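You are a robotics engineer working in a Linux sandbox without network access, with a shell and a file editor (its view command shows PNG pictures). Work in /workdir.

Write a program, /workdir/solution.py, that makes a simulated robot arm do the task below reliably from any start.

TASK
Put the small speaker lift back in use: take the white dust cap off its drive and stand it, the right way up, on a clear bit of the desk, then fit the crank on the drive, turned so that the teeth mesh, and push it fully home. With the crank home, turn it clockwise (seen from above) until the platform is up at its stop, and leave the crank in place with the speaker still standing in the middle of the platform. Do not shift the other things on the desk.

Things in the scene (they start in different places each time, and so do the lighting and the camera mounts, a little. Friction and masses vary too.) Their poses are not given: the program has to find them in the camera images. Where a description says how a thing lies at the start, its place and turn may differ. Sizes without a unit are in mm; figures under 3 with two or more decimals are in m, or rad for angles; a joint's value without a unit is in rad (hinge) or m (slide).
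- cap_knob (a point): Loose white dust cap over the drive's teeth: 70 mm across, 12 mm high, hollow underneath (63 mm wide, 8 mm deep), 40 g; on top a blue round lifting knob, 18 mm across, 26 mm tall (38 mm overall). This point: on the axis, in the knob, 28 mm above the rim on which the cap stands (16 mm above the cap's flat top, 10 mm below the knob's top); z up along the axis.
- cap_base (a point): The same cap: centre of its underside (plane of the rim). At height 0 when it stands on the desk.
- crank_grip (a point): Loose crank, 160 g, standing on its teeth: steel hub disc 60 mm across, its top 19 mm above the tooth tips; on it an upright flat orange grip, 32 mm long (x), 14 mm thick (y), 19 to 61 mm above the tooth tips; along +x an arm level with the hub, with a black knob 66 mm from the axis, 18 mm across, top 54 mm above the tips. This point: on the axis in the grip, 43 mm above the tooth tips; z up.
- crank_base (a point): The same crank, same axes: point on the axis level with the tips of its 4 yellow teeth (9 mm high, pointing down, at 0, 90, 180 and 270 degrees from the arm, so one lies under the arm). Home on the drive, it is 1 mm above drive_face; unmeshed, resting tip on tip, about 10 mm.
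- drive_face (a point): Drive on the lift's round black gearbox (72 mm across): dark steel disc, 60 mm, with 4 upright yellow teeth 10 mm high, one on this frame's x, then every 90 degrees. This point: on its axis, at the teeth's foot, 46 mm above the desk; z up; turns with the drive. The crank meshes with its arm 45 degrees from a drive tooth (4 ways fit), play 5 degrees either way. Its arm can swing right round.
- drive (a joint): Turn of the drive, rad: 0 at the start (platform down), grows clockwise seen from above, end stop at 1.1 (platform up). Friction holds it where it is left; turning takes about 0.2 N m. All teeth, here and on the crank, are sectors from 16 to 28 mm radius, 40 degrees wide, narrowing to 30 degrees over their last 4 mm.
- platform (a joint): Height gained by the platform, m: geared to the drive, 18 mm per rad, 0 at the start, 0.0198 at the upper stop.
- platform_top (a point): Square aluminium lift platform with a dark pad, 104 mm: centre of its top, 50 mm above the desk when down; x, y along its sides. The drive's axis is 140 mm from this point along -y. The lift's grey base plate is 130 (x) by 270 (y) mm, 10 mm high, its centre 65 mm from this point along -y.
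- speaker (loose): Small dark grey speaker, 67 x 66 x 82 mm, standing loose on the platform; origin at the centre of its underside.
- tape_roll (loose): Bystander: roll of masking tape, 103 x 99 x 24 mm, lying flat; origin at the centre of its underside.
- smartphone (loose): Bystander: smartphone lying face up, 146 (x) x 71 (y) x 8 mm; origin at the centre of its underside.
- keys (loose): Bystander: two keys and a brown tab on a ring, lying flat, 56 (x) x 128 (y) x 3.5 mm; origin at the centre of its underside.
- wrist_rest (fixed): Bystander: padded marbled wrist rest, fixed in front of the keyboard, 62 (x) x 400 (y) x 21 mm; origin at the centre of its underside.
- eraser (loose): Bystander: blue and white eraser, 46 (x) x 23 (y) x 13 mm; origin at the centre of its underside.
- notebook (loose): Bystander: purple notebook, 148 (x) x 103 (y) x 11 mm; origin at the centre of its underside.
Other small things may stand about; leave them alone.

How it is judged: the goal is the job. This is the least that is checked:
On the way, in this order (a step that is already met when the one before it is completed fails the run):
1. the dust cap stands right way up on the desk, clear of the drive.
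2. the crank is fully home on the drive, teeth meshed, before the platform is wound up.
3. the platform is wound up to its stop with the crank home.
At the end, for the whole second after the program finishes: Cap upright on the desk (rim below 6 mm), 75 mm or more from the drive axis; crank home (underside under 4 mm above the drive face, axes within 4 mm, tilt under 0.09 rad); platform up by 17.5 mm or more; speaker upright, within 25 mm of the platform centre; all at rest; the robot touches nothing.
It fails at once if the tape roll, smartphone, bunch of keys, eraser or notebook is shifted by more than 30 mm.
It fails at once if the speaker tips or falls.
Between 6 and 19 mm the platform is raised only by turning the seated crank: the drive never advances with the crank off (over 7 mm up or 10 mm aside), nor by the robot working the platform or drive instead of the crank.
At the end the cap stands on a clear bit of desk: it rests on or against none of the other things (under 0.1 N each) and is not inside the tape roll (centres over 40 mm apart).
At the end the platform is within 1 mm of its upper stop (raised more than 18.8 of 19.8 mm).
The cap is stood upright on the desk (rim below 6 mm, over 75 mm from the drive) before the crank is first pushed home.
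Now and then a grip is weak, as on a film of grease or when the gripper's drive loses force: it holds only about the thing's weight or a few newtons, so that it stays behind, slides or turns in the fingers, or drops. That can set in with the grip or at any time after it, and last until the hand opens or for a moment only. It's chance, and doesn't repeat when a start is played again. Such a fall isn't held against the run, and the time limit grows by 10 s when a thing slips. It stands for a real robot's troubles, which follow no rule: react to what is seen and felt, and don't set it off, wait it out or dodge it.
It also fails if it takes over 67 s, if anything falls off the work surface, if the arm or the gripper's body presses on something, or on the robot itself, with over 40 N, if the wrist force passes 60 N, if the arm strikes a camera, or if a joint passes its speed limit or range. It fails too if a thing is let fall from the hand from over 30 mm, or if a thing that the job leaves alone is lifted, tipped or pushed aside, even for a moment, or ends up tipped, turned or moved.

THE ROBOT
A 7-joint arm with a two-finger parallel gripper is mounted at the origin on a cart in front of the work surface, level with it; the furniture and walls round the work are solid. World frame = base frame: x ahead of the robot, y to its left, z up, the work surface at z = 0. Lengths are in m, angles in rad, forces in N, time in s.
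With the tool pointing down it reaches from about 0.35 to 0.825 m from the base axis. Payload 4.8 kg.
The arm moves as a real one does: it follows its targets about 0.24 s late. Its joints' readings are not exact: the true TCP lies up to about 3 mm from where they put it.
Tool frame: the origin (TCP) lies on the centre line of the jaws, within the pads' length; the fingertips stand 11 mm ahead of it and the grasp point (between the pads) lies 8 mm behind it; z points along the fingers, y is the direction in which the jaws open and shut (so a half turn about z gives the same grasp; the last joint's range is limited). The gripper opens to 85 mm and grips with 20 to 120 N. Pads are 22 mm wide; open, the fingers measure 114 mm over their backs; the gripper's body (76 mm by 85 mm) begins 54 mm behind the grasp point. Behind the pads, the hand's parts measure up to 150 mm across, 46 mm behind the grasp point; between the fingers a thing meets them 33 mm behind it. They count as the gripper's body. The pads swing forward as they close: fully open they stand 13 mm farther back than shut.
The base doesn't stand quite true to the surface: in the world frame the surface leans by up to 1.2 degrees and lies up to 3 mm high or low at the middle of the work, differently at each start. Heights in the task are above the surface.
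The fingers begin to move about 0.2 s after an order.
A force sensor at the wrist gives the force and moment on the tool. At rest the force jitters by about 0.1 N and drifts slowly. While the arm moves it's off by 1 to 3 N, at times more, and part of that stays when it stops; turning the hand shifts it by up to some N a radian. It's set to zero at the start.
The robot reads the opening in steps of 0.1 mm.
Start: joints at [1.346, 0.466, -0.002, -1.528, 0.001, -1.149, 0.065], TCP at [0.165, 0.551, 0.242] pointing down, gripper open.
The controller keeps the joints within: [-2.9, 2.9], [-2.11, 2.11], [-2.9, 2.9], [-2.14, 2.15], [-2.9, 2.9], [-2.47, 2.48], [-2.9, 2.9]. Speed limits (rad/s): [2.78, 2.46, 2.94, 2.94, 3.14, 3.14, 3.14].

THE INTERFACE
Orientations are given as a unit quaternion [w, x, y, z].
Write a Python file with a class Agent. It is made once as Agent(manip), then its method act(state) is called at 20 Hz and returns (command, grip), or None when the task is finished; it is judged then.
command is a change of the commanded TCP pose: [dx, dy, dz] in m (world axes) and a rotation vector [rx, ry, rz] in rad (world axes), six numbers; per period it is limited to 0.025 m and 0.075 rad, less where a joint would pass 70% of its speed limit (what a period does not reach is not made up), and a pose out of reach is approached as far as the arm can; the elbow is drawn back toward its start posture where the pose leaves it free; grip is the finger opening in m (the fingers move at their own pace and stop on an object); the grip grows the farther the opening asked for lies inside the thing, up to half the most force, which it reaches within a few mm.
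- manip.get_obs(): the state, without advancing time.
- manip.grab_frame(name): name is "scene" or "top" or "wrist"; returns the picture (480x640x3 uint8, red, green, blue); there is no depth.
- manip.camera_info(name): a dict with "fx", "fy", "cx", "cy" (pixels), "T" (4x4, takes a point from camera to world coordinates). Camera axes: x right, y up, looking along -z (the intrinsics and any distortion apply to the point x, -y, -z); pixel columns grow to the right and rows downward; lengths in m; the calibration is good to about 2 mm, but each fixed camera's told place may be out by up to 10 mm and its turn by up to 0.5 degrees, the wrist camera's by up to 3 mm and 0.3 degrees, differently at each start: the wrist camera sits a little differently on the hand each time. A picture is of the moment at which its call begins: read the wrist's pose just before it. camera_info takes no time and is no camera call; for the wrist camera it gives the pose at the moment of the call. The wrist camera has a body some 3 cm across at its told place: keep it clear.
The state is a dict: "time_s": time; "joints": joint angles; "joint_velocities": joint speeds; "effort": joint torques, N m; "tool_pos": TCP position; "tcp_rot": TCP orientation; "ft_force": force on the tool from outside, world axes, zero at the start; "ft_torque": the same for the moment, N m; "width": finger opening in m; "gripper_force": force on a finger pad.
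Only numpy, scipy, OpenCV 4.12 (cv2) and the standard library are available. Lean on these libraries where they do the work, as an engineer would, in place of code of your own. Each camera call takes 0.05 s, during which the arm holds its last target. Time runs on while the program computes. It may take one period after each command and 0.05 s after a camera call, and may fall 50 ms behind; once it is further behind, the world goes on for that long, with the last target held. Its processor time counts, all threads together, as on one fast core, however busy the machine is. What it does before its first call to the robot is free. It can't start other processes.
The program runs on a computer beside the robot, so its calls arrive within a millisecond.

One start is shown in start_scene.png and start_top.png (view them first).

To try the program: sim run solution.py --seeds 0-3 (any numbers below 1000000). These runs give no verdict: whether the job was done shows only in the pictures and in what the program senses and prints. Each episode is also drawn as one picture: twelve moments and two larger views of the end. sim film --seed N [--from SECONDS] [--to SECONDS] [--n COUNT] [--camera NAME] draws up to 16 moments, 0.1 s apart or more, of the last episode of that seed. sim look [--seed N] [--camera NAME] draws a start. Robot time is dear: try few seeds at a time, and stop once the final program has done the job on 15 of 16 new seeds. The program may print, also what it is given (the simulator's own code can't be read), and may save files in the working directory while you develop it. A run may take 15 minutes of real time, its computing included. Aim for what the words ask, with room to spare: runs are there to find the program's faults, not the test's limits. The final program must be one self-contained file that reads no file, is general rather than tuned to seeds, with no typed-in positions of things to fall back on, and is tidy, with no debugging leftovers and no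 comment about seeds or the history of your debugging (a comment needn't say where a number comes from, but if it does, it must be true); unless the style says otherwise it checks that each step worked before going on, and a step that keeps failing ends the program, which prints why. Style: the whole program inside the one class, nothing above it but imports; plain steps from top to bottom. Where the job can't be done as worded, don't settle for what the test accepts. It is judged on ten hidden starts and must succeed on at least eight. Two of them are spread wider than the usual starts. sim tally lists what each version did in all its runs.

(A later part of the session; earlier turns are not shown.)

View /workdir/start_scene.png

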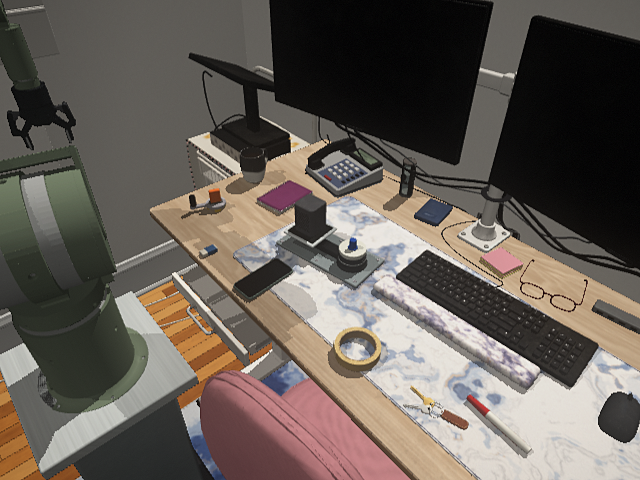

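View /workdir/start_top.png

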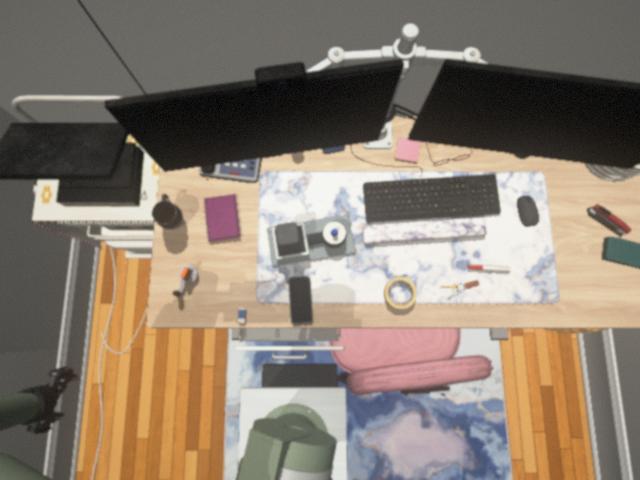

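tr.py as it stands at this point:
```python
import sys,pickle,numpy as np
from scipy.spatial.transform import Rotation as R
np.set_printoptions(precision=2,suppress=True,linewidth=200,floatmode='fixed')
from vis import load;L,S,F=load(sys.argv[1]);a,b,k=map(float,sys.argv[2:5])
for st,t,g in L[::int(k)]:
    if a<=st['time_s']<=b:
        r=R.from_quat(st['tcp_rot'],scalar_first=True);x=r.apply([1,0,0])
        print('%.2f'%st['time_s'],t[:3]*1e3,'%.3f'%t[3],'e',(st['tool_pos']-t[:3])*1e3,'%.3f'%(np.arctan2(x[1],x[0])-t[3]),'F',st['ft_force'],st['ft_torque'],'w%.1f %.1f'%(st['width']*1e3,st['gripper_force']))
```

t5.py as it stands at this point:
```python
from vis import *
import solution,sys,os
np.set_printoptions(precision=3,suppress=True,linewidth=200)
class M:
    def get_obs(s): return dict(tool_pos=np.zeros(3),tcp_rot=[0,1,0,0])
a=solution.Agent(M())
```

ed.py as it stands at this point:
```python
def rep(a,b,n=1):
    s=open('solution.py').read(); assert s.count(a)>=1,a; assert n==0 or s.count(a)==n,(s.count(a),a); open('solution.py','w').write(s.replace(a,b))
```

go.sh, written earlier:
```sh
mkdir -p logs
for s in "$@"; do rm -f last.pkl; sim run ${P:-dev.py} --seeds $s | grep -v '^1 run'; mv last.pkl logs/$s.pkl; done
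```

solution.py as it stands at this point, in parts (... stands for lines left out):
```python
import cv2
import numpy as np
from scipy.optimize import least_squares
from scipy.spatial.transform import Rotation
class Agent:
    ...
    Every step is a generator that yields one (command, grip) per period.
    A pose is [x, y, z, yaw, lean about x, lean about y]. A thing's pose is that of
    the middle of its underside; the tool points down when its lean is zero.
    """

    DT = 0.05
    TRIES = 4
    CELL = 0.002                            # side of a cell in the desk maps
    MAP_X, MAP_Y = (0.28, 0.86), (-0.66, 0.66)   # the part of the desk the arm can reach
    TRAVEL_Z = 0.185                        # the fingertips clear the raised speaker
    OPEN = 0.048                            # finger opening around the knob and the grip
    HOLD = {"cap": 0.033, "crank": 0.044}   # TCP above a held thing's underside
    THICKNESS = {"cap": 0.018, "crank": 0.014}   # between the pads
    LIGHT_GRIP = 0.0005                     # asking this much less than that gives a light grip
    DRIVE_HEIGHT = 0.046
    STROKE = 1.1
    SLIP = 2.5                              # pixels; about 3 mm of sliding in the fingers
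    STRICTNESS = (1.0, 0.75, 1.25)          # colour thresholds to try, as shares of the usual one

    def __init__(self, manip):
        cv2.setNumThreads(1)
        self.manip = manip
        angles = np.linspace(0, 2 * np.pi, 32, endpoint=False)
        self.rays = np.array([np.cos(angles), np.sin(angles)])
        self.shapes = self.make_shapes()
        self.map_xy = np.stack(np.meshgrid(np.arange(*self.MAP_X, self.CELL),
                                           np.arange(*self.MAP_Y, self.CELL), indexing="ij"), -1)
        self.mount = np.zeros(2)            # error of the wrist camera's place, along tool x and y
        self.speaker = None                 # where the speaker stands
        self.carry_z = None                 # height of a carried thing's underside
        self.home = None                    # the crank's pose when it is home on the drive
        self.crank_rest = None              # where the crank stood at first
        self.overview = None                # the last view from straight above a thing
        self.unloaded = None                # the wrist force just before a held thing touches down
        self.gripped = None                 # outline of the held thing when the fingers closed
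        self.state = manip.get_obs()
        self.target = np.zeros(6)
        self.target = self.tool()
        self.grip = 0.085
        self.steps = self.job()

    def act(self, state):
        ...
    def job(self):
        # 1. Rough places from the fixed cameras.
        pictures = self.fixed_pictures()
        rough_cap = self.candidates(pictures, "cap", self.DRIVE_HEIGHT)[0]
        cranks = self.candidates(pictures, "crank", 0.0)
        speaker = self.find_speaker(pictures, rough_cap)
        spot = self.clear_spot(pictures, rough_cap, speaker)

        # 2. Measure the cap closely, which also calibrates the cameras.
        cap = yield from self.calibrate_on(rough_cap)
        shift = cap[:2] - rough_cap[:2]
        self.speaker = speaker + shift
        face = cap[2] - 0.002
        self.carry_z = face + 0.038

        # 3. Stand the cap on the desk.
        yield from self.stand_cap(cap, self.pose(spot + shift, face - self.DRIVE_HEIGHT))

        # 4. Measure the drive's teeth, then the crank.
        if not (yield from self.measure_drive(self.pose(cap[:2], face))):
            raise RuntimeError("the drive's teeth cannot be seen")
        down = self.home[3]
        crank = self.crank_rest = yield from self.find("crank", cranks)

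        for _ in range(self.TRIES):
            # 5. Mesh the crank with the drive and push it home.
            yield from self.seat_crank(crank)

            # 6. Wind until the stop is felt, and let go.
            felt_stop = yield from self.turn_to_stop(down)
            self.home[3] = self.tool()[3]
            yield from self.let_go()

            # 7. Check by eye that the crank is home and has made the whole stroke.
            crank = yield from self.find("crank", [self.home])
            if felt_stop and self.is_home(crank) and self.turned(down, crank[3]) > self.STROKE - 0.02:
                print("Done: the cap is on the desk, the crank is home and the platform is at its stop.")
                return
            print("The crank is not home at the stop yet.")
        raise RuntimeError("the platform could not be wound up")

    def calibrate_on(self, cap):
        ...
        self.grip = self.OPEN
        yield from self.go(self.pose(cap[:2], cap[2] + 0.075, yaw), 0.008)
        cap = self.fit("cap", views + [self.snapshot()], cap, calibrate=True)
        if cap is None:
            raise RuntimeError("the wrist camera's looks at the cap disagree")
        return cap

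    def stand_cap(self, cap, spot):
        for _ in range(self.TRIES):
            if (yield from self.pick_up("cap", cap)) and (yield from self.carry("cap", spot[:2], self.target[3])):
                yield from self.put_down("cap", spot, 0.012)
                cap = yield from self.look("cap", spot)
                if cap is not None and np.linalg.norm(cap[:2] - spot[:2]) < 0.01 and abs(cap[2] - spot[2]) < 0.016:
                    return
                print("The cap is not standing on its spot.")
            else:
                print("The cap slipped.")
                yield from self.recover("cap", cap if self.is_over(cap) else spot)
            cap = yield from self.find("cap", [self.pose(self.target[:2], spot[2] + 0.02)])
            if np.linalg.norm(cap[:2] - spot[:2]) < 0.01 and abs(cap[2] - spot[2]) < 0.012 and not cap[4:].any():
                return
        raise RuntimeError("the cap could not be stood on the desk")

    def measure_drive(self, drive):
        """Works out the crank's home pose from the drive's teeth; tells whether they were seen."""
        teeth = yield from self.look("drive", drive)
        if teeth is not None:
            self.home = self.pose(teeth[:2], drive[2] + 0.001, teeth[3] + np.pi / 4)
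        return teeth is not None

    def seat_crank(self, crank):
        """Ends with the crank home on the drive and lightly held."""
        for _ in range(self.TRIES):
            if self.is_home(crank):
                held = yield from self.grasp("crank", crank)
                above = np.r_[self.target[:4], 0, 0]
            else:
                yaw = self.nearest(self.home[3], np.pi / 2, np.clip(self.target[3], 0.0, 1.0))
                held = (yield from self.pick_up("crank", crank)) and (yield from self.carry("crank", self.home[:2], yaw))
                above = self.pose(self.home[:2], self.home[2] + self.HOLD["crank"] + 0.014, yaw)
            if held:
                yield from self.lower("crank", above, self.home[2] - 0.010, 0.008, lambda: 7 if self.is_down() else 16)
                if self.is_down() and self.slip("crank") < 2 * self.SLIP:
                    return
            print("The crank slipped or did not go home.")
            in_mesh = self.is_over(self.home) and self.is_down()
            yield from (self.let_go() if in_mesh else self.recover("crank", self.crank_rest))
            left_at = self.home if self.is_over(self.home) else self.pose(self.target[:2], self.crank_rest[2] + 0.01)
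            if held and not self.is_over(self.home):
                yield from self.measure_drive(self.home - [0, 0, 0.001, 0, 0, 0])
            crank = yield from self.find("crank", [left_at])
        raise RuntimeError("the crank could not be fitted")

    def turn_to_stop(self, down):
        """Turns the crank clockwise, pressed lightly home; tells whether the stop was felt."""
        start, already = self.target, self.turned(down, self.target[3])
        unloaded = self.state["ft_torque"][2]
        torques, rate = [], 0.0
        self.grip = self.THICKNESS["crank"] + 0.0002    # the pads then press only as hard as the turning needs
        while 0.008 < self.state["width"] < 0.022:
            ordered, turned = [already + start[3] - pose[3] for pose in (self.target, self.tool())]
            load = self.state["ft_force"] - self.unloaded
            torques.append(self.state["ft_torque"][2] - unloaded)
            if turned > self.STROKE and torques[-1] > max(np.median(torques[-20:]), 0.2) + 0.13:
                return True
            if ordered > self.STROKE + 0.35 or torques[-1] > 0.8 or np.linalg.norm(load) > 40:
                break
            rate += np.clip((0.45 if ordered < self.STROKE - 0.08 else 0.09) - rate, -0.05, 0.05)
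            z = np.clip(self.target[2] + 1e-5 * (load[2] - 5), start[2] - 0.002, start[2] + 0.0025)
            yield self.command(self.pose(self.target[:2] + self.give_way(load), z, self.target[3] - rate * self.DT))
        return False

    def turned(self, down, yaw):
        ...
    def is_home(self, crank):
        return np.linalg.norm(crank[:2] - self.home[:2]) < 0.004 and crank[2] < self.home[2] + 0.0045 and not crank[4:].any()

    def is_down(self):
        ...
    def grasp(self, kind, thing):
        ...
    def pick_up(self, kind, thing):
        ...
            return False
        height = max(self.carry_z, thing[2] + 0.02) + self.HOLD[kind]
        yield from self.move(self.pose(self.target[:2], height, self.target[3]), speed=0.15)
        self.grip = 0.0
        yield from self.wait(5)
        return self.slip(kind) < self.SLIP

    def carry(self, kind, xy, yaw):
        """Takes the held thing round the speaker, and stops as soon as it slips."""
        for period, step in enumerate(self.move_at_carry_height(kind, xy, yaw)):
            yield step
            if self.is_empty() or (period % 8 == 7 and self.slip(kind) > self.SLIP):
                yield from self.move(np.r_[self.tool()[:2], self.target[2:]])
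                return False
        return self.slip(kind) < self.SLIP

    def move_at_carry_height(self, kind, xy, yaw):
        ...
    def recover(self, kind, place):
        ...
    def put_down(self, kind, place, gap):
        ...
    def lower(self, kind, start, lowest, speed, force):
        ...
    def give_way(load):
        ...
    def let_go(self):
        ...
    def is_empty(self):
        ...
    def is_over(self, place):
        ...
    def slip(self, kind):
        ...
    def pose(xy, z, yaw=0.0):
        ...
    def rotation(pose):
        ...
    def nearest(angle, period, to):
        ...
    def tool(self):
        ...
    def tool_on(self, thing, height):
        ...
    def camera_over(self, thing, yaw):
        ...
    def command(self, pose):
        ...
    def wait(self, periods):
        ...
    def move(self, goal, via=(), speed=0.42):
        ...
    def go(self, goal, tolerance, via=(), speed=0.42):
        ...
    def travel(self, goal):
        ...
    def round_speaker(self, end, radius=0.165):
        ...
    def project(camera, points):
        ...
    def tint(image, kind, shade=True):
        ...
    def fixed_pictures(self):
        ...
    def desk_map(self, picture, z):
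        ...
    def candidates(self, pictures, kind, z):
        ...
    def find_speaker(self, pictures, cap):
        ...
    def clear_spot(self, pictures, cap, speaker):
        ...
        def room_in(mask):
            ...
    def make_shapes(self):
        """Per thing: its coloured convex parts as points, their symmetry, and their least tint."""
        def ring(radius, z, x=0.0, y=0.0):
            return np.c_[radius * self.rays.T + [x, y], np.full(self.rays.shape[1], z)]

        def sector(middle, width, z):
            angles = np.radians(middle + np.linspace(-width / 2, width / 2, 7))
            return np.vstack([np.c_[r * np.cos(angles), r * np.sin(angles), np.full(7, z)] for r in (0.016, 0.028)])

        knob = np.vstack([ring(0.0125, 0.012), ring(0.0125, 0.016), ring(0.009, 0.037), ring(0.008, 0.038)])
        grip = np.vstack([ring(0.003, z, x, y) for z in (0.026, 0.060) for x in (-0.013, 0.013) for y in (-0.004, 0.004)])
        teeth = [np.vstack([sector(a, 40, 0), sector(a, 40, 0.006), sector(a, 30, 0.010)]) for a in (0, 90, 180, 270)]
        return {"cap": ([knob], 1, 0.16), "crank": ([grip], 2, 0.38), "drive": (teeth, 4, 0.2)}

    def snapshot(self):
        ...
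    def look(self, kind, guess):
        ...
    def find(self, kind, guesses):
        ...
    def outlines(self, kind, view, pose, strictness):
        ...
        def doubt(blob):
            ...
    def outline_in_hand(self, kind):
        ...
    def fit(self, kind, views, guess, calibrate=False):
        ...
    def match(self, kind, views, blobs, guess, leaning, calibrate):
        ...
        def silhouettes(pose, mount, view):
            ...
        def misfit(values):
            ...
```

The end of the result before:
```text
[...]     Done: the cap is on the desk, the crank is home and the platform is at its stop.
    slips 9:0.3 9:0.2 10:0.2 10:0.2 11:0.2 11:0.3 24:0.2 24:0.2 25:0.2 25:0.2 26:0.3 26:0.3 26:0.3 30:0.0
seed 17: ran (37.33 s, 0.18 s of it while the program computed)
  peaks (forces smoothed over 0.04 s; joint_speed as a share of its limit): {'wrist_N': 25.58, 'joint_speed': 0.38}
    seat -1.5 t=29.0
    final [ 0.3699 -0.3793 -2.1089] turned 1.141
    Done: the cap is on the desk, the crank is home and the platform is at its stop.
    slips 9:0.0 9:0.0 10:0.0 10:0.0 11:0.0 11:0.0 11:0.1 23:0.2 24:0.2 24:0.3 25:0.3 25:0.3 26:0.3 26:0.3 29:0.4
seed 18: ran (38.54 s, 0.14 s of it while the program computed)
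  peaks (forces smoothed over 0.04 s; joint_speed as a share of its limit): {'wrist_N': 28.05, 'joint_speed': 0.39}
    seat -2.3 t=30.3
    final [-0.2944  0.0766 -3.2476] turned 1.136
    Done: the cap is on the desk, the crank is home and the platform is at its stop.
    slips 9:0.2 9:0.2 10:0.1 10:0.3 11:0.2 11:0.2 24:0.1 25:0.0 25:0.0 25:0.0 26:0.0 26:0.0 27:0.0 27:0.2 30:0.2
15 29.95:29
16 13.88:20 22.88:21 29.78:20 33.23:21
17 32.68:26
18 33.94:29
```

```bash
cd /workdir; python3 tr.py 15 26.2 30.4 2; python3 - <<'E'
from t5 import *
from scipy.spatial.transform import Rotation as R
# tool turn at first torque and at the end rise
for s in (15,16,17,18,9,14):
    L,S,F=load(s);w=[l for l in L if abs(l[2]-.0142)<1e-6]
    y=np.array([np.arctan2(*R.from_quat(l[0]['tcp_rot'],scalar_first=True).apply([1,0,0])[1::-1]) for l in w]);y=y[0]-y
    T=np.array([l[0]['ft_torque'][2] for l in w]);T-=T[0];m=np.median(T)
    i=np.argmax(T>.8*m);j=len(T)-np.argmax(T[::-1]<m+.02)-1
    print(s,'run %.2f engage %.3f stop %.3f diff %.3f end %.3f'%(m,y[i],y[j],y[j]-y[i],y[-1]))
E
```

```text
26.20 [579.13  43.21  85.45] 0.233 e [-0.22  0.33  2.32] -0.000 F [-0.29 -0.69  0.98] [-0.01  0.10  0.00] w13.8 11.4
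26.30 [579.13  43.21  87.49] 0.233 e [-0.02  0.16 -0.08] -0.000 F [-4.13 -0.35 17.54] [0.35 0.83 0.01] w13.8 15.3
26.45 [579.10  43.21  87.73] 0.226 e [ 0.33  0.13 -0.22] 0.007 F [-5.38 -0.72 12.19] [ 0.16  1.04 -0.01] w13.8 13.8
26.55 [579.07  43.21  87.89] 0.208 e [ 0.37  0.18 -0.29] 0.024 F [-4.46 -1.26  8.30] [ 0.02  0.89 -0.00] w13.8 12.5
26.65 [579.06  43.21  87.90] 0.181 e [0.65 0.32 0.03] 0.044 F [-0.09 -0.70  0.35] [-0.05  0.03 -0.01] w14.2 0.2
26.75 [579.06  43.21  87.83] 0.143 e [1.14 0.52 0.77] 0.064 F [ 0.05 -0.54 -0.55] [-0.00  0.04 -0.01] w14.2 0.5
26.85 [579.06  43.21  87.75] 0.098 e [1.47 0.50 1.19] 0.083 F [ 0.16 -1.34 -0.57] [-0.25  0.11  0.02] w14.2 1.9
26.95 [579.06  43.21  87.68] 0.053 e [1.60 0.21 1.14] 0.094 F [-3.21 -3.23  5.71] [-0.54  0.75  0.21] w14.2 8.2
27.05 [579.06  43.21  87.75] 0.008 e [1.71 0.02 0.92] 0.100 F [-3.66 -2.22 10.05] [-0.28  0.64  0.21] w14.2 9.2
27.15 [579.06  43.21  87.89] -0.037 e [1.75 0.02 0.81] 0.102 F [-3.66 -3.10 10.19] [-0.43  0.76  0.20] w14.2 9.2
27.25 [579.06  43.21  88.02] -0.082 e [ 1.75 -0.01  0.70] 0.103 F [-3.13 -2.93  9.29] [-0.48  0.68  0.20] w14.2 9.3
27.35 [579.06  43.21  88.13] -0.127 e [ 1.72 -0.03  0.64] 0.104 F [-3.19 -3.68  7.43] [-0.55  0.65  0.20] w14.2 9.3
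27.45 [579.06  43.21  88.20] -0.172 e [ 1.63 -0.07  0.60] 0.104 F [-3.87 -3.60  6.82] [-0.65  0.65  0.20] w14.2 9.4
27.55 [579.06  43.21  88.25] -0.217 e [ 1.53 -0.13  0.57] 0.104 F [-2.78 -3.98  5.11] [-0.70  0.69  0.21] w14.2 9.4
27.65 [579.06  43.21  88.27] -0.262 e [ 1.46 -0.19  0.58] 0.104 F [-3.05 -4.13  5.09] [-0.76  0.72  0.20] w14.2 9.5
27.75 [579.06  43.21  88.30] -0.307 e [ 1.39 -0.23  0.57] 0.104 F [-3.41 -4.17  4.70] [-0.80  0.78  0.20] w14.2 9.6
27.85 [579.05  43.20  88.32] -0.352 e [ 1.34 -0.26  0.55] 0.104 F [-3.59 -4.76  4.29] [-0.83  0.81  0.19] w14.2 9.7
27.95 [579.05  43.19  88.33] -0.397 e [ 1.22 -0.27  0.52] 0.104 F [-4.52 -4.98  3.15] [-0.81  0.92  0.18] w14.2 9.7
28.05 [579.04  43.18  88.33] -0.442 e [ 1.18 -0.29  0.49] 0.104 F [-4.37 -4.51  3.92] [-0.84  0.87  0.19] w14.2 9.7
28.15 [579.02  43.17  88.33] -0.487 e [ 1.19 -0.29  0.51] 0.104 F [-4.65 -4.88  3.11] [-0.87  0.90  0.20] w14.2 9.8
28.25 [579.00  43.15  88.32] -0.532 e [ 1.16 -0.30  0.50] 0.104 F [-4.49 -4.23  3.15] [-0.88  0.91  0.19] w14.2 9.8
28.35 [578.98  43.14  88.31] -0.577 e [ 1.15 -0.31  0.51] 0.104 F [-3.96 -5.00  3.27] [-0.88  0.93  0.20] w14.2 9.8
28.45 [578.97  43.13  88.30] -0.622 e [ 1.12 -0.32  0.50] 0.104 F [-4.11 -5.75  3.49] [-0.87  0.97  0.19] w14.2 9.9
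28.55 [578.96  43.10  88.30] -0.667 e [ 1.10 -0.31  0.49] 0.104 F [-4.57 -4.59  3.60] [-0.87  0.98  0.19] w14.2 9.9
28.65 [578.94  43.10  88.30] -0.712 e [ 1.10 -0.32  0.49] 0.104 F [-5.19 -4.37  3.54] [-0.87  0.98  0.19] w14.2 9.9
28.75 [578.91  43.09  88.30] -0.757 e [ 1.12 -0.33  0.48] 0.104 F [-4.71 -4.96  3.82] [-0.87  0.99  0.19] w14.2 10.0
28.85 [578.89  43.07  88.30] -0.802 e [ 1.12 -0.32  0.47] 0.104 F [-5.04 -4.52  3.17] [-0.87  0.98  0.19] w14.2 10.0
28.95 [578.86  43.07  88.28] -0.839 e [ 1.13 -0.32  0.48] 0.097 F [-4.59 -5.00  2.99] [-0.87  0.98  0.18] w14.2 10.0
29.05 [578.84  43.05  88.26] -0.867 e [ 1.13 -0.33  0.47] 0.082 F [-5.32 -5.20  3.58] [-0.84  0.99  0.18] w14.2 9.9
29.15 [578.81  43.03  88.27] -0.884 e [ 1.14 -0.33  0.41] 0.063 F [-5.45 -5.36  4.90] [-0.83  1.03  0.19] w14.2 9.8
29.25 [578.77  43.01  88.30] -0.894 e [ 1.16 -0.31  0.35] 0.043 F [-5.50 -5.12  5.02] [-0.84  1.05  0.18] w14.2 9.6
29.35 [578.74  43.00  88.32] -0.903 e [ 1.19 -0.30  0.32] 0.031 F [-5.52 -4.98  4.74] [-0.85  1.06  0.17] w14.2 9.6
29.45 [578.70  42.98  88.34] -0.912 e [ 1.23 -0.29  0.30] 0.024 F [-5.08 -5.10  4.63] [-0.85  1.08  0.19] w14.2 9.6
29.55 [578.67  42.96  88.37] -0.921 e [ 1.26 -0.15  0.25] 0.020 F [-5.84 -6.08  5.56] [-1.06  1.13  0.18] w14.2 9.7
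29.65 [578.61  42.88  88.45] -0.930 e [ 1.38  1.09 -0.08] 0.018 F [ -5.90 -12.95  12.80] [-2.36  1.17  0.17] w14.2 10.2
29.75 [578.56  42.71  88.66] -0.939 e [ 1.61  1.51 -0.53] 0.018 F [ -8.65 -11.79  18.48] [-2.06  1.69  0.17] w14.2 10.8
29.85 [578.45  42.56  88.97] -0.948 e [ 1.93  1.73 -1.15] 0.018 F [-11.22 -11.06  20.79] [-1.95  2.22  0.15] w14.2 11.3
29.95 [578.29  42.43  89.31] -0.957 e [ 2.32  1.84 -1.66] 0.018 F [-15.63 -10.47  23.22] [-1.88  2.99  0.22] w14.2 13.7
30.05 [578.03  42.31  89.67] -0.966 e [ 2.97  2.12 -1.71] 0.018 F [-18.63 -10.26  14.12] [-1.93  3.78  0.34] w14.2 19.4
30.15 [578.03  42.31  89.67] -0.966 e [ 3.26  2.39 -1.31] 0.010 F [-18.12 -10.17   4.60] [-2.05  3.86  0.43] w14.2 24.6
30.25 [578.03  42.31  89.67] -0.966 e [ 3.04  2.37 -1.27] 0.004 F [-13.32 -10.12   4.32] [-2.00  2.85  0.44] w14.2 24.3
30.35 [578.03  42.31  89.67] -0.966 e [ 3.70  3.73 -0.94] -0.000 F [ 0.02 -0.60  0.53] [ 0.04 -0.02 -0.03] w27.7 0.0
15 run 0.19 engage 0.085 stop 1.167 diff 1.082 end 1.180
16 run 0.27 engage 0.068 stop 1.208 diff 1.140 end 1.221
17 run 0.15 engage 0.086 stop 1.191 diff 1.105 end 1.217
18 run 0.17 engage 0.051 stop 1.190 diff 1.139 end 1.212
9 run 0.23 engage 0.105 stop 1.180 diff 1.075 end 1.193
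14 run 0.22 engage 0.104 stop 1.206 diff 1.102 end 1.215
```

```bash
cd /workdir; python3 - <<'E'
from ed import rep
s=open('solution.py').read()
a=s.index('    DT = 0.05');b=s.index('    def __init__')
s=s[:a]+'''    DT = 0.05
    TRIES = 4
    CELL = 0.002                                # side of a cell in the desk maps
    MAP_X, MAP_Y = (0.28, 0.86), (-0.66, 0.66)  # the maps span the arm's reach over the desk
    TRAVEL_Z = 0.185                            # the fingertips clear the raised speaker
    OPEN = 0.048                                # finger opening around the knob and the grip
    HOLD = {"cap": 0.033, "crank": 0.044}       # TCP above a held thing's underside
    THICKNESS = {"cap": 0.018, "crank": 0.014}  # between the pads
    LIGHT_GRIP = 0.0005                         # closing this far into a thing holds it lightly
    SLIP = 2.5                                  # pixels; about 3 mm of sliding in the fingers
    STRICTNESS = (1.0, 0.75, 1.25)              # colour thresholds, as shares of the usual one
    DESK_SLOPE = np.radians(1.2)                # the most that the desk leans
    DRIVE_HEIGHT = 0.046
    STROKE = 1.1

'''+s[b:]
a=s.index('    def stand_cap');b=s.index('    def turn_to_stop')
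s=s[:a]+'''    def stand_cap(self, cap, spot):
        """Ends with the cap seen standing on its spot."""
        def on_spot(seen):
            return (seen is not None and not seen[4:].any() and np.linalg.norm(seen[:2] - spot[:2]) < 0.01
                    and abs(seen[2] - spot[2]) < self.height_doubt(spot))

        for _ in range(self.TRIES):
            if (yield from self.pick_up("cap", cap)) and (yield from self.carry("cap", spot[:2], self.target[3])):
                yield from self.put_down("cap", spot)
                if on_spot((yield from self.look("cap", spot))):
                    return
            else:
                print("The cap slipped.")
                yield from self.recover("cap", cap if self.is_over(cap) else spot)
            cap = yield from self.find("cap", self.places_below())
            if on_spot(cap):
                return
        raise RuntimeError("the cap could not be stood on the desk")

    def measure_drive(self):
        """Works out the crank's home pose from the drive's teeth; tells whether they were seen."""
        teeth = yield from self.look("drive", self.drive)
        if teeth is not None:
            self.home = self.pose(teeth[:2], self.drive[2] + 0.001, teeth[3] + np.pi / 4)
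        return teeth is not None

    def seat_crank(self, crank):
        """Ends with the crank home on the drive and lightly held."""
        for _ in range(self.TRIES):
            # Bring the crank over the drive, or take hold of it if it is in mesh already.
            if self.is_home(crank):
                held = yield from self.grasp("crank", crank)
                above = self.target
            else:
                yaw = self.nearest(self.home[3], np.pi / 2, np.clip(self.target[3], 0.0, 1.0))
                held = yield from self.pick_up("crank", crank)
                held = held and (yield from self.carry("crank", self.home[:2], yaw))
                above = self.pose(self.home[:2], self.home[2] + self.HOLD["crank"] + 0.014, yaw)

            # Push it down; harder while the teeth are still finding their way in.
            if held:
                yield from self.lower("crank", above, self.home[2] - 0.010, speed=0.008,
                                      force=lambda: 7 if self.is_down() else 16)
                if self.is_down() and self.slip("crank") < 2 * self.SLIP:
                    return

            # Otherwise set it down safely and measure again.
            print("The crank slipped or did not go home.")
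            if self.is_over(self.home) and self.is_down():
                yield from self.let_go()
            else:
                yield from self.recover("crank", self.crank_rest)
            places = self.places_below()
            if held and not self.is_over(self.home):
                yield from self.measure_drive()
            crank = yield from self.find("crank", places)
        raise RuntimeError("the crank could not be fitted")

'''+s[b:]
a=s.index('    def carry(');b=s.index('    def lower')
s=s[:a]+'''    def carry(self, kind, xy, yaw, watch=True):
        """Takes the held thing round the speaker; stops if it is lost or, when watched, if it slips."""
        z = self.target[2]
        via = [np.r_[point, z] for point in self.round_speaker(xy)]
        for period, step in enumerate(self.go(self.pose(xy, z, yaw), 0.005, via)):
            yield step
            if self.is_empty() or (watch and period % 8 == 7 and self.slip(kind) > self.SLIP):
                yield from self.move(np.r_[self.tool()[:2], self.target[2:]])
                return False
        return not watch or self.slip(kind) < self.SLIP

    def recover(self, kind, place):
        """Sets a badly held thing down at a safe place; ends with the hand open above the thing."""
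        if not self.is_empty() and not self.is_over(place):
            higher = self.carry_z + self.HOLD[kind] + 0.02
            yield from self.move(self.pose(self.target[:2], higher, self.target[3]), speed=0.15)
            yield from self.carry(kind, place[:2], self.target[3], watch=False)
        if self.is_empty():
            yield from self.let_go()
        else:
            yield from self.put_down(kind, place)

    def put_down(self, kind, place):
        gap = self.height_doubt(place) + min(0.002 * self.slip(kind), 0.025)
        start = self.pose(place[:2], min(place[2] + self.HOLD[kind] + gap, self.target[2]), self.target[3])
        yield from self.lower(kind, start, place[2] - self.height_doubt(place) - 0.004, speed=0.012, force=lambda: 3)
        yield from self.let_go()

    def height_doubt(self, place):
        """How far the desk's height at a place may differ from its height under the drive."""
        return 0.007 + self.DESK_SLOPE * np.linalg.norm(place[:2] - self.drive[:2])

    def places_below(self):
        """Where to look for a thing that has left the hand: under it, then where the hand hides the desk."""
        behind = -0.1 * np.array([np.cos(self.target[3]), np.sin(self.target[3])])
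        z = self.drive[2] if self.is_over(self.drive) else self.drive[2] - self.DRIVE_HEIGHT
        return [self.pose(self.target[:2] + offset, z) for offset in (0, behind)]

'''+s[b:]
open('solution.py','w').write(s)
rep('''        face = cap[2] - 0.002
        self.carry_z = face + 0.038
''','''        self.drive = self.pose(cap[:2], cap[2] - 0.002)
        self.carry_z = self.drive[2] + 0.038
''')
rep('face - self.DRIVE_HEIGHT','self.drive[2] - self.DRIVE_HEIGHT')
rep('self.measure_drive(self.pose(cap[:2], face))','self.measure_drive()')
rep('        self.carry_z = None','        self.drive = None                   # the middle of the drive\'s face\n        self.carry_z = None')
rep('self.STROKE - 0.02:','self.STROKE - 0.03:')
rep('''        return np.linalg.norm(crank[:2] - self.home[:2]) < 0.004 and crank[2] < self.home[2] + 0.0045 and not crank[4:].any()''',
'''        offset = crank[:3] - self.home[:3]
        return np.linalg.norm(offset[:2]) < 0.004 and offset[2] < 0.0045 and not crank[4:].any()''')
rep('''        self.target = np.zeros(6)
        self.target = self.tool()''','''        self.target = np.zeros(6)           # the commanded tool pose
        self.target = self.tool()''')
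rep('''        grip = np.vstack([ring(0.003, z, x, y) for z in (0.026, 0.060) for x in (-0.013, 0.013) for y in (-0.004, 0.004)])''','''        grip = np.vstack([ring(0.003, z, x, y)
                          for z in (0.026, 0.060) for x in (-0.013, 0.013) for y in (-0.004, 0.004)])''')
E
sed -i 's/def carry(s,k,\*a): s.trig(.carry.,k);return super().carry(k,\*a)/def carry(s,k,*a,**w): s.trig("carry",k);return super().carry(k,*a,**w)/; s/def lower(s,k,\*a): s.trig(.lower.,k);return super().lower(k,\*a)/def lower(s,k,*a,**w): s.trig("lower",k);return super().lower(k,*a,**w)/' inj.py
sed -n '272,$p' solution.py
echo '[["carry","cap",0.3,1.0,0.001],["lower","crank",0.8,1.5,0.001]]' > inj.json; P=inj.py bash go.sh 19
echo '[["carry","crank",0.7,0.12,0.00015],["pick","crank",1.4,2.5,0.001]]' > inj.json; P=inj.py bash go.sh 20
```

```text
        The arm is very stiff, so the grip is first eased to about 11 N:
        the thing can then slide in the fingers instead of being crushed down.
        """
        yield from self.go(start, 0.004, speed=0.2)
        light = self.grip = self.THICKNESS[kind] - self.LIGHT_GRIP
        yield from self.wait(6)
        self.unloaded = np.array(self.state["ft_force"])
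        while self.target[2] - self.HOLD[kind] > lowest and not self.is_empty():
            load = self.state["ft_force"] - self.unloaded
            if load[2] > force():
                break
            self.grip = np.clip(self.grip + 1.5e-6 * (self.state["gripper_force"] - 11), light - 0.0003, light + 0.0005)
            yield self.command(self.target + [*self.give_way(load), -speed * self.DT, 0, 0, 0])
        yield self.command(np.r_[self.target[:2], self.tool()[2], self.target[3:]])

    @staticmethod
    def give_way(load):
        """A small sideways step with any sideways load beyond the sensor's error."""
        return np.clip(1e-5 * (load[:2] - np.clip(load[:2], -4, 4)), -2e-4, 2e-4)

    def let_go(self):
        self.grip = self.OPEN
        yield from self.wait(9)
        yield from self.move(self.pose(self.target[:2], max(self.target[2] + 0.04, 0.13), self.target[3]))

    def is_empty(self):
        return self.state["width"] < 0.008

    def is_over(self, place):
        return np.linalg.norm(self.target[:2] - place[:2]) < 0.015

    def slip(self, kind):
        """How far, in pixels, the held thing has moved since the fingers closed."""
        now = self.outline_in_hand(kind)
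        return min((np.percentile(abs(now[k] - self.gripped[k]), 75) for k in now if k in self.gripped), default=np.inf)

    # ---------------------------------------------------------------- motion

    @staticmethod
    def pose(xy, z, yaw=0.0):
        return np.r_[xy, z, yaw, 0.0, 0.0]

    @staticmethod
    def rotation(pose):
        return Rotation.from_euler("zxy", pose[3:6])

    @staticmethod
    def nearest(angle, period, to):
        """The angle, give or take whole periods, that lies nearest to another."""
        return angle + period * np.round((to - angle) / period)

    def tool(self):
        upright = Rotation.from_quat(self.state["tcp_rot"], scalar_first=True) * Rotation.from_euler("x", np.pi)
        yaw, *lean = upright.as_euler("zxy")
        return np.r_[self.state["tool_pos"], self.nearest(yaw, 2 * np.pi, self.target[3]), lean]

    def tool_on(self, thing, height):
        """The tool pose on a thing's axis, at a height above its underside."""
        return np.r_[thing[:3] + self.rotation(thing).apply([0, 0, height]), thing[3:]]

    def camera_over(self, thing, yaw):
        """The tool pose, at travel height, that puts the wrist camera above a thing."""
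        tool = self.tool()
        camera = np.asarray(self.manip.camera_info("wrist")["T"])[:3, 3] - tool[:3]
        offset = (Rotation.from_euler("z", yaw) * self.rotation(tool).inv()).apply(camera)
        return self.pose(thing[:2] - offset[:2], self.TRAVEL_Z, yaw)

    def command(self, pose):
        turn = self.rotation(pose) * self.rotation(self.target).inv()
        change = np.r_[pose[:3] - self.target[:3], turn.as_rotvec()]
        self.target = np.array(pose)
        return change, self.grip

    def wait(self, periods):
        for _ in range(periods):
            yield self.command(self.target)

    def move(self, goal, via=(), speed=0.42):
        """Leads the target along straight lines through the via points, easing in and out."""
        start = self.target
        path = np.array([start[:3], *via, goal[:3]])
        run = np.r_[0, np.cumsum(np.linalg.norm(np.diff(path, axis=0), axis=1) + 1e-9)]
        turn = goal[3:] - start[3:]
        swing = np.arctan2(goal[1], goal[0]) - np.arctan2(start[1], start[0])
        time = np.pi / 2 * max(run[-1] / speed, np.linalg.norm(turn) / 1.4, abs(turn[0] - swing) / 1.7)
        count = int(max(time, 1.6 * np.sqrt(run[-1])) / self.DT) + 2
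        for part in (1 - np.cos(np.linspace(0, np.pi, count + 1)[1:])) / 2:
            place = [np.interp(part * run[-1], run, axis) for axis in path.T]
            yield self.command(np.r_[place, start[3:] + part * turn])

    def go(self, goal, tolerance, via=(), speed=0.42):
        """Moves and waits for the arm; makes up for any commands the controller cut short."""
        for _ in range(3):
            yield from self.move(goal, via, speed)
            calm = 0
            for _ in range(30):
                yield from self.wait(1)
                error = np.linalg.norm((self.tool() - goal) * [1, 1, 1, 0.1, 0.1, 0.1])
                calm = calm + 1 if error < tolerance else 0
                if calm == 3:
                    return
            if error < 0.004:
                return
            self.target, via = self.tool(), ()
        raise RuntimeError(f"the arm cannot reach {goal[:3].round(3)}")

    def travel(self, goal):
        """Moves the empty hand over the top of everything."""
        self.grip = 0.085
        yield from self.go(goal, 0.01, via=[np.r_[self.target[:2], max(self.target[2], goal[2])]])

    def round_speaker(self, end, radius=0.165):
        """Via points that keep a carried thing clear of the speaker, on the robot's side."""
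        ends = np.array([self.target[:2], end]) - self.speaker
        front = np.arctan2(-self.speaker[1], -self.speaker[0])
        bearing = self.nearest(np.arctan2(ends[:, 1], ends[:, 0]), 2 * np.pi, front)
        ratio = np.linalg.norm(ends, axis=1) / radius
        tangent = np.arccos(np.minimum(ratio, 1 / ratio))
        if abs(bearing[1] - bearing[0]) <= tangent.sum():
            return []
        side = np.sign(bearing[1] - bearing[0])
        arc = np.linspace(bearing[0] + side * tangent[0], bearing[1] - side * tangent[1], 12)
        return self.speaker + radius * np.c_[np.cos(arc), np.sin(arc)]

    # ---------------------------------------------------------------- the fixed cameras

    @staticmethod
    def project(camera, points):
        T = np.asarray(camera["T"])
        p = (points - T[:3, 3]) @ T[:3, :3]
        return np.stack([camera["cx"] - camera["fx"] * p[..., 0] / p[..., 2],
                         camera["cy"] + camera["fy"] * p[..., 1] / p[..., 2]], -1)

    @staticmethod
    def tint(image, kind, shade=True):
        """How strongly each pixel has the colour that marks a thing, optionally in deep shade too."""
        r, g, b = cv2.split(image.astype(np.float32))
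        if kind == "cap":
            return (b - np.maximum(r, 1.5 * g - 0.5 * b)) / (b + 10)
        if kind == "crank":
            vivid = np.minimum(r - b, 3 * np.minimum(r - g, g - b))
            redder_than_wood = np.minimum(2.4 * (r - g) - 0.9 * (g - b), 7 * (g - b))
            return np.maximum(vivid, redder_than_wood * (r < 140) * shade) / (r + 10)
        return (np.minimum(r, g) - b) / (r + 20)

    def fixed_pictures(self):
        return [(self.manip.camera_info(name), self.manip.grab_frame(name)) for name in ("top", "scene")]

    def desk_map(self, picture, z):
        """A picture as seen from straight above, true for things at height z."""
        camera, image = picture
        pixels = self.project(camera, np.dstack([self.map_xy, np.full(self.map_xy.shape[:2], z)]))
        return cv2.remap(image, pixels.astype(np.float32), None, cv2.INTER_LINEAR).astype(np.float32)

    def candidates(self, pictures, kind, z):
        """Rough poses, likeliest first, at which both fixed cameras see a thing's colour."""
        level = z + self.shapes[kind][0][0][:, 2].mean()
        tints = [np.maximum(self.tint(self.desk_map(picture, level) + 10, kind, shade=False), 0)
                 for picture in pictures]
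        top, scene = [cv2.GaussianBlur(tint, (0, 0), 2.5) - 0.5 * cv2.GaussianBlur(tint, (0, 0), 12) for tint in tints]
        score = top + cv2.dilate(scene, np.ones((21, 21), np.uint8))
        score[abs(np.linalg.norm(self.map_xy, axis=-1) - 0.59) > 0.22] = -1
        found = []
        for _ in range(3):
            xy = self.map_xy.reshape(-1, 2)[score.argmax()]
            found.append(self.pose(xy, z))
            score[np.linalg.norm(self.map_xy - xy, axis=-1) < 0.06] = -1
        return found

    def find_speaker(self, pictures, cap):
        """Turns a light-and-dark plan of the lift about the drive until it matches the top view."""
        x, y = np.meshgrid(np.arange(-0.06, 0.061, 0.004), np.arange(0.04, 0.19, 0.004))
        side = np.maximum(abs(x), abs(y - 0.14))
        plan = np.select([side < 0.045, side < 0.053, (abs(x) < 0.018) & (y < 0.09)], [0.1, 1.0, 0.1], 0.6)
        points = np.c_[x.ravel(), y.ravel(), np.zeros(x.size)]
        camera, image = pictures[0]
        grey = cv2.cvtColor(image, cv2.COLOR_RGB2GRAY).astype(np.float32)
        turns = Rotation.from_euler("z", np.arange(0, 360, 3), degrees=True)
        match = []
        for turn in turns:
            pixels = self.project(camera, turn.apply(points) + cap[:3]).astype(np.float32)
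            seen = cv2.remap(grey, pixels[None], None, cv2.INTER_LINEAR)
            match.append(np.corrcoef(seen.ravel(), plan.ravel())[0, 1])
        return cap[:2] + turns[int(np.nanargmax(match))].apply([0, 0.14, 0])[:2]

    def clear_spot(self, pictures, cap, speaker):
        """The middle of a wide, plain, light patch of desk; bare wood is preferred to the mat."""
        def room_in(mask):
            return cv2.distanceTransform(np.pad(mask, 1).astype(np.uint8), cv2.DIST_L2, 5)[1:-1, 1:-1] * self.CELL

        maps = [self.desk_map(picture, 0.0) for picture in pictures]
        red, green, blue = cv2.split(cv2.GaussianBlur(maps[0], (0, 0), 2))
        light = green > 0.55 * np.percentile(green, 90)
        plain = light.copy()
        for image in maps:
            log = np.log(cv2.GaussianBlur(image, (0, 0), 1.5) + 10)
            log = np.dstack([log, 1.3 * (log[..., 0] - log[..., 2])])
            plain &= np.hypot(cv2.Sobel(log, -1, 1, 0), cv2.Sobel(log, -1, 0, 1)).max(2) / 8 < 0.033
        room = room_in(plain)
        reach, from_cap, from_speaker = [np.linalg.norm(self.map_xy - p, axis=-1) for p in (0, cap[:2], speaker)]
        usable = (room > 0.042) & (reach > 0.42) & (reach < 0.74) & (from_cap > 0.12) & (from_speaker > 0.14)
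        if not usable.any():
            raise RuntimeError("there is no clear bit of desk for the cap")
        score = (np.minimum(room, 0.075) + 0.3 * np.minimum(room_in(light), 0.09)
                 + 0.015 * (red > 1.15 * blue) - 0.03 * from_cap)
        return self.map_xy[usable][score[usable].argmax()]

    # ---------------------------------------------------------------- the wrist camera

    def make_shapes(self):
        """Per thing: its coloured convex parts as points, their symmetry, and their least tint."""
        def ring(radius, z, x=0.0, y=0.0):
            return np.c_[radius * self.rays.T + [x, y], np.full(self.rays.shape[1], z)]

        def sector(middle, width, z):
            angles = np.radians(middle + np.linspace(-width / 2, width / 2, 7))
            return np.vstack([np.c_[r * np.cos(angles), r * np.sin(angles), np.full(7, z)] for r in (0.016, 0.028)])

        knob = np.vstack([ring(0.0125, 0.012), ring(0.0125, 0.016), ring(0.009, 0.037), ring(0.008, 0.038)])
        grip = np.vstack([ring(0.003, z, x, y)
                          for z in (0.026, 0.060) for x in (-0.013, 0.013) for y in (-0.004, 0.004)])
        teeth = [np.vstack([sector(a, 40, 0), sector(a, 40, 0.006), sector(a, 30, 0.010)]) for a in (0, 90, 180, 270)]
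        return {"cap": ([knob], 1, 0.16), "crank": ([grip], 2, 0.38), "drive": (teeth, 4, 0.2)}

    def snapshot(self):
        state, camera = self.manip.get_obs(), self.manip.camera_info("wrist")
        axes = Rotation.from_quat(state["tcp_rot"], scalar_first=True).as_matrix()[:, :2]
        return camera, self.manip.grab_frame("wrist"), axes

    def look(self, kind, guess):
        """Puts the camera above a place; returns the pose of the thing there, or None."""
        azimuth = np.arctan2(guess[1], guess[0])
        yield from self.travel(self.camera_over(guess, np.clip(self.target[3], azimuth - 1, azimuth + 1)))
        self.overview = self.snapshot()
        return self.fit(kind, [self.overview], guess)

    def find(self, kind, guesses):
        """Measures a thing from two sides, and ends with the open hand above it."""
        for guess in guesses:
            thing = yield from self.look(kind, guess)
            if thing is not None and np.linalg.norm(thing[:2] - guess[:2]) > 0.04:
                thing = yield from self.look(kind, self.pose(thing[:2], guess[2]))
            if thing is None:
                continue
            yaw = self.target[3]
            to_speaker = self.speaker - thing[:2]
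            if kind == "crank":
                azimuth = np.arctan2(thing[1], thing[0])
                yaw = self.nearest(thing[3], np.pi, np.clip(yaw, azimuth - 0.4, azimuth + 0.5))
            elif np.linalg.norm(to_speaker) < 0.13:     # turn the hand's narrow side to it
                yaw = self.nearest(np.arctan2(to_speaker[1], to_speaker[0]), np.pi, 0.0)
            self.grip = self.OPEN
            if np.linalg.norm(to_speaker) < 0.2 and thing[2] < 0.035:     # beside it, come straight down
                yield from self.move(self.pose(thing[:2], self.TRAVEL_Z, yaw))
            yield from self.go(self.pose(thing[:2], thing[2] + 0.1, yaw), 0.008)
            thing = self.fit(kind, [self.overview, self.snapshot()], thing)
            if thing is not None:
                return thing
        raise RuntimeError(f"the {kind} cannot be found standing anywhere")

    def outlines(self, kind, view, pose, strictness):
        """Pixel outlines of the blobs that best match a thing's colour, size and expected place."""
        parts, _, least = self.shapes[kind]
        camera, image, _ = view
        drawn = [self.project(camera, self.rotation(pose).apply(part) + pose[:3]) for part in parts]
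        area = cv2.contourArea(cv2.convexHull(drawn[0].astype(np.float32)))
        tint = self.tint(image, kind)
        mask = cv2.morphologyEx((tint > least * strictness).astype(np.uint8), cv2.MORPH_OPEN, np.ones((3, 3), np.uint8))
        blobs = [c[:, 0] for c in cv2.findContours(mask, cv2.RETR_LIST, cv2.CHAIN_APPROX_NONE)[0]
                 if 0.35 < -cv2.contourArea(c, oriented=True) / area < 3]

        def doubt(blob):
            inside = cv2.fillPoly(np.zeros_like(mask), [blob], 1)
            return np.linalg.norm(blob.mean(0) - np.vstack(drawn).mean(0)) / 1000 - cv2.mean(tint, inside)[0]

        return sorted(blobs, key=doubt)[:len(parts)]

    def outline_in_hand(self, kind):
        """Per colour threshold that shows the held thing: how far it extends up the picture and sideways.

        There it is seen against its own disc, whatever passes below.
        """
        view, held = self.snapshot(), self.tool_on(self.tool(), -self.HOLD[kind])
        return {strictness: (blob @ self.rays[:, self.rays[1] < -0.1]).max(0)
                for strictness in self.STRICTNESS for blob in self.outlines(kind, view, held, strictness)}

    def fit(self, kind, views, guess, calibrate=False):
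        """The thing's pose in the views, or None. It is taken to lean only if upright fits badly."""
        for leaning in (False, True):
            matches = []
            for strictness in self.STRICTNESS:
                blobs = [self.outlines(kind, view, guess, strictness) for view in views]
                if any(len(found) < len(self.shapes[kind][0]) for found in blobs):
                    continue
                pose, mount, error = self.match(kind, views, blobs, guess, leaning, calibrate)
                if error < (1.5 if leaning else 0.9) and -0.03 < pose[2] < 0.09:
                    matches.append((error, pose, mount))
            if matches:
                _, pose, self.mount = min(matches, key=lambda match: match[0])
                return pose
        return None

    def match(self, kind, views, blobs, guess, leaning, calibrate):
        """Fits the thing's silhouette to the blobs; returns pose, mount error and misfit in pixels."""
        parts, symmetry, _ = self.shapes[kind]

        # A first pose, from the first view's outlines cast onto the level of the parts.
        level = guess[2] + parts[0][:, 2].mean()
        square = np.array([[0, 0], [0, 0.1], [0.1, 0], [0.1, 0.1]]) + guess[:2]
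        to_level, _ = cv2.findHomography(self.project(views[0][0], np.c_[square, np.full(4, level)]), square)
        points = cv2.perspectiveTransform(np.vstack(blobs[0])[None].astype(float), to_level)[0]
        spokes = (points - points.mean(0)) @ [1, 1j]
        first = self.pose(points.mean(0), guess[2], np.angle((spokes ** symmetry).sum()) / symmetry)

        def silhouettes(pose, mount, view):
            camera, _, axes = view
            turn = self.rotation(pose).as_matrix()
            return [self.project(camera, part @ turn.T + pose[:3] - axes @ mount) for part in parts]

        # Outlines are compared by how far they extend along each of the rays.
        seen = np.array([[(min(found, key=lambda c: np.linalg.norm(c.mean(0) - s.mean(0))) @ self.rays).max(0)
                          for s in silhouettes(first, self.mount, view)] for view, found in zip(views, blobs)])

        # The unknowns: the pose, the mount's error, and the blobs' excess width in pixels.
        prior = np.r_[first, self.mount, 0]
        leeway = np.array([1, 1, 0.02, 1, 0.3, 0.3, 0.01, 0.01, 1])
        free = np.array([True, True, True, symmetry > 1, leaning, leaning, calibrate, calibrate, True])
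        x = prior.copy()

        def misfit(values):
            x[free] = values
            drawn = [[(s @ self.rays).max(0) for s in silhouettes(x[:6], x[6:8], view)] for view in views]
            return np.r_[(np.array(drawn) + x[8] - seen).ravel(), (x - prior) / leeway]

        best = least_squares(misfit, prior[free], loss="soft_l1", x_scale="jac", max_nfev=30)
        x[free] = best.x
        return x[:6], x[6:8], best.fun.std()
seed 19: ran (22.52 s, 0.22 s of it while the program computed)
  peaks (forces smoothed over 0.04 s; joint_speed as a share of its limit): {'wrist_N': 2.03, 'joint_speed': 0.71}
  printed:
    INJECT ['carry', 'cap', 0.3, 1.0, 0.001] 9.1667
    The cap slipped.
      FIT cap 1 [ 0.5407 -0.0238  0.0282 -3.0953 -0.1562  0.3629] [2.28 2.28 2.25 1.38 1.4  1.45] 12.5667
      FIT cap 1 [ 0.538  -0.0195  0.0335 -0.0506  0.0207  0.4854] [2.29 2.29 2.26 1.55 1.52 1.49] 13.3167
      FIT cap 2 [ 0.564  -0.0205  0.0354  0.0133 -0.0311 -0.7932] [2.34 2.36 2.32 2.16 0.49 2.16] 14.6167
    Stopped: the arm cannot reach [ 0.541 -0.019  0.059]
    slips 9:0.3 9:0.3 10:111.3
seed 19 drawn, picture: /workdir/pics/film_50_19.png
seed 20: ran (44.75 s, 0.2 s of it while the program computed)
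  peaks (forces smoothed over 0.04 s; joint_speed as a share of its limit): {'wrist_N': 17.42, 'joint_speed': 0.39}
  printed:
    INJECT ['pick', 'crank', 1.4, 2.5, 0.001] 23.0
    The crank slipped or did not go home.
    INJECT ['carry', 'crank', 0.7, 0.12, 0.00015] 35.400000000000006
    The crank slipped or did not go home.
      FIT crank 1 None [ 2.35  2.35 26.39  2.31  2.32 19.42] 42.4
      FIT crank 1 None [] 43.4
    Stopped: the crank cannot be found standing anywhere
    slips 9:0.2 9:0.2 10:0.2 10:0.2 10:0.1 11:0.2 11:0.2 11:0.2 25:315.6 25:315.1 35:0.3 35:5.0 36:4.8
seed 20 drawn, picture: /workdir/pics/film_51_20.png
```

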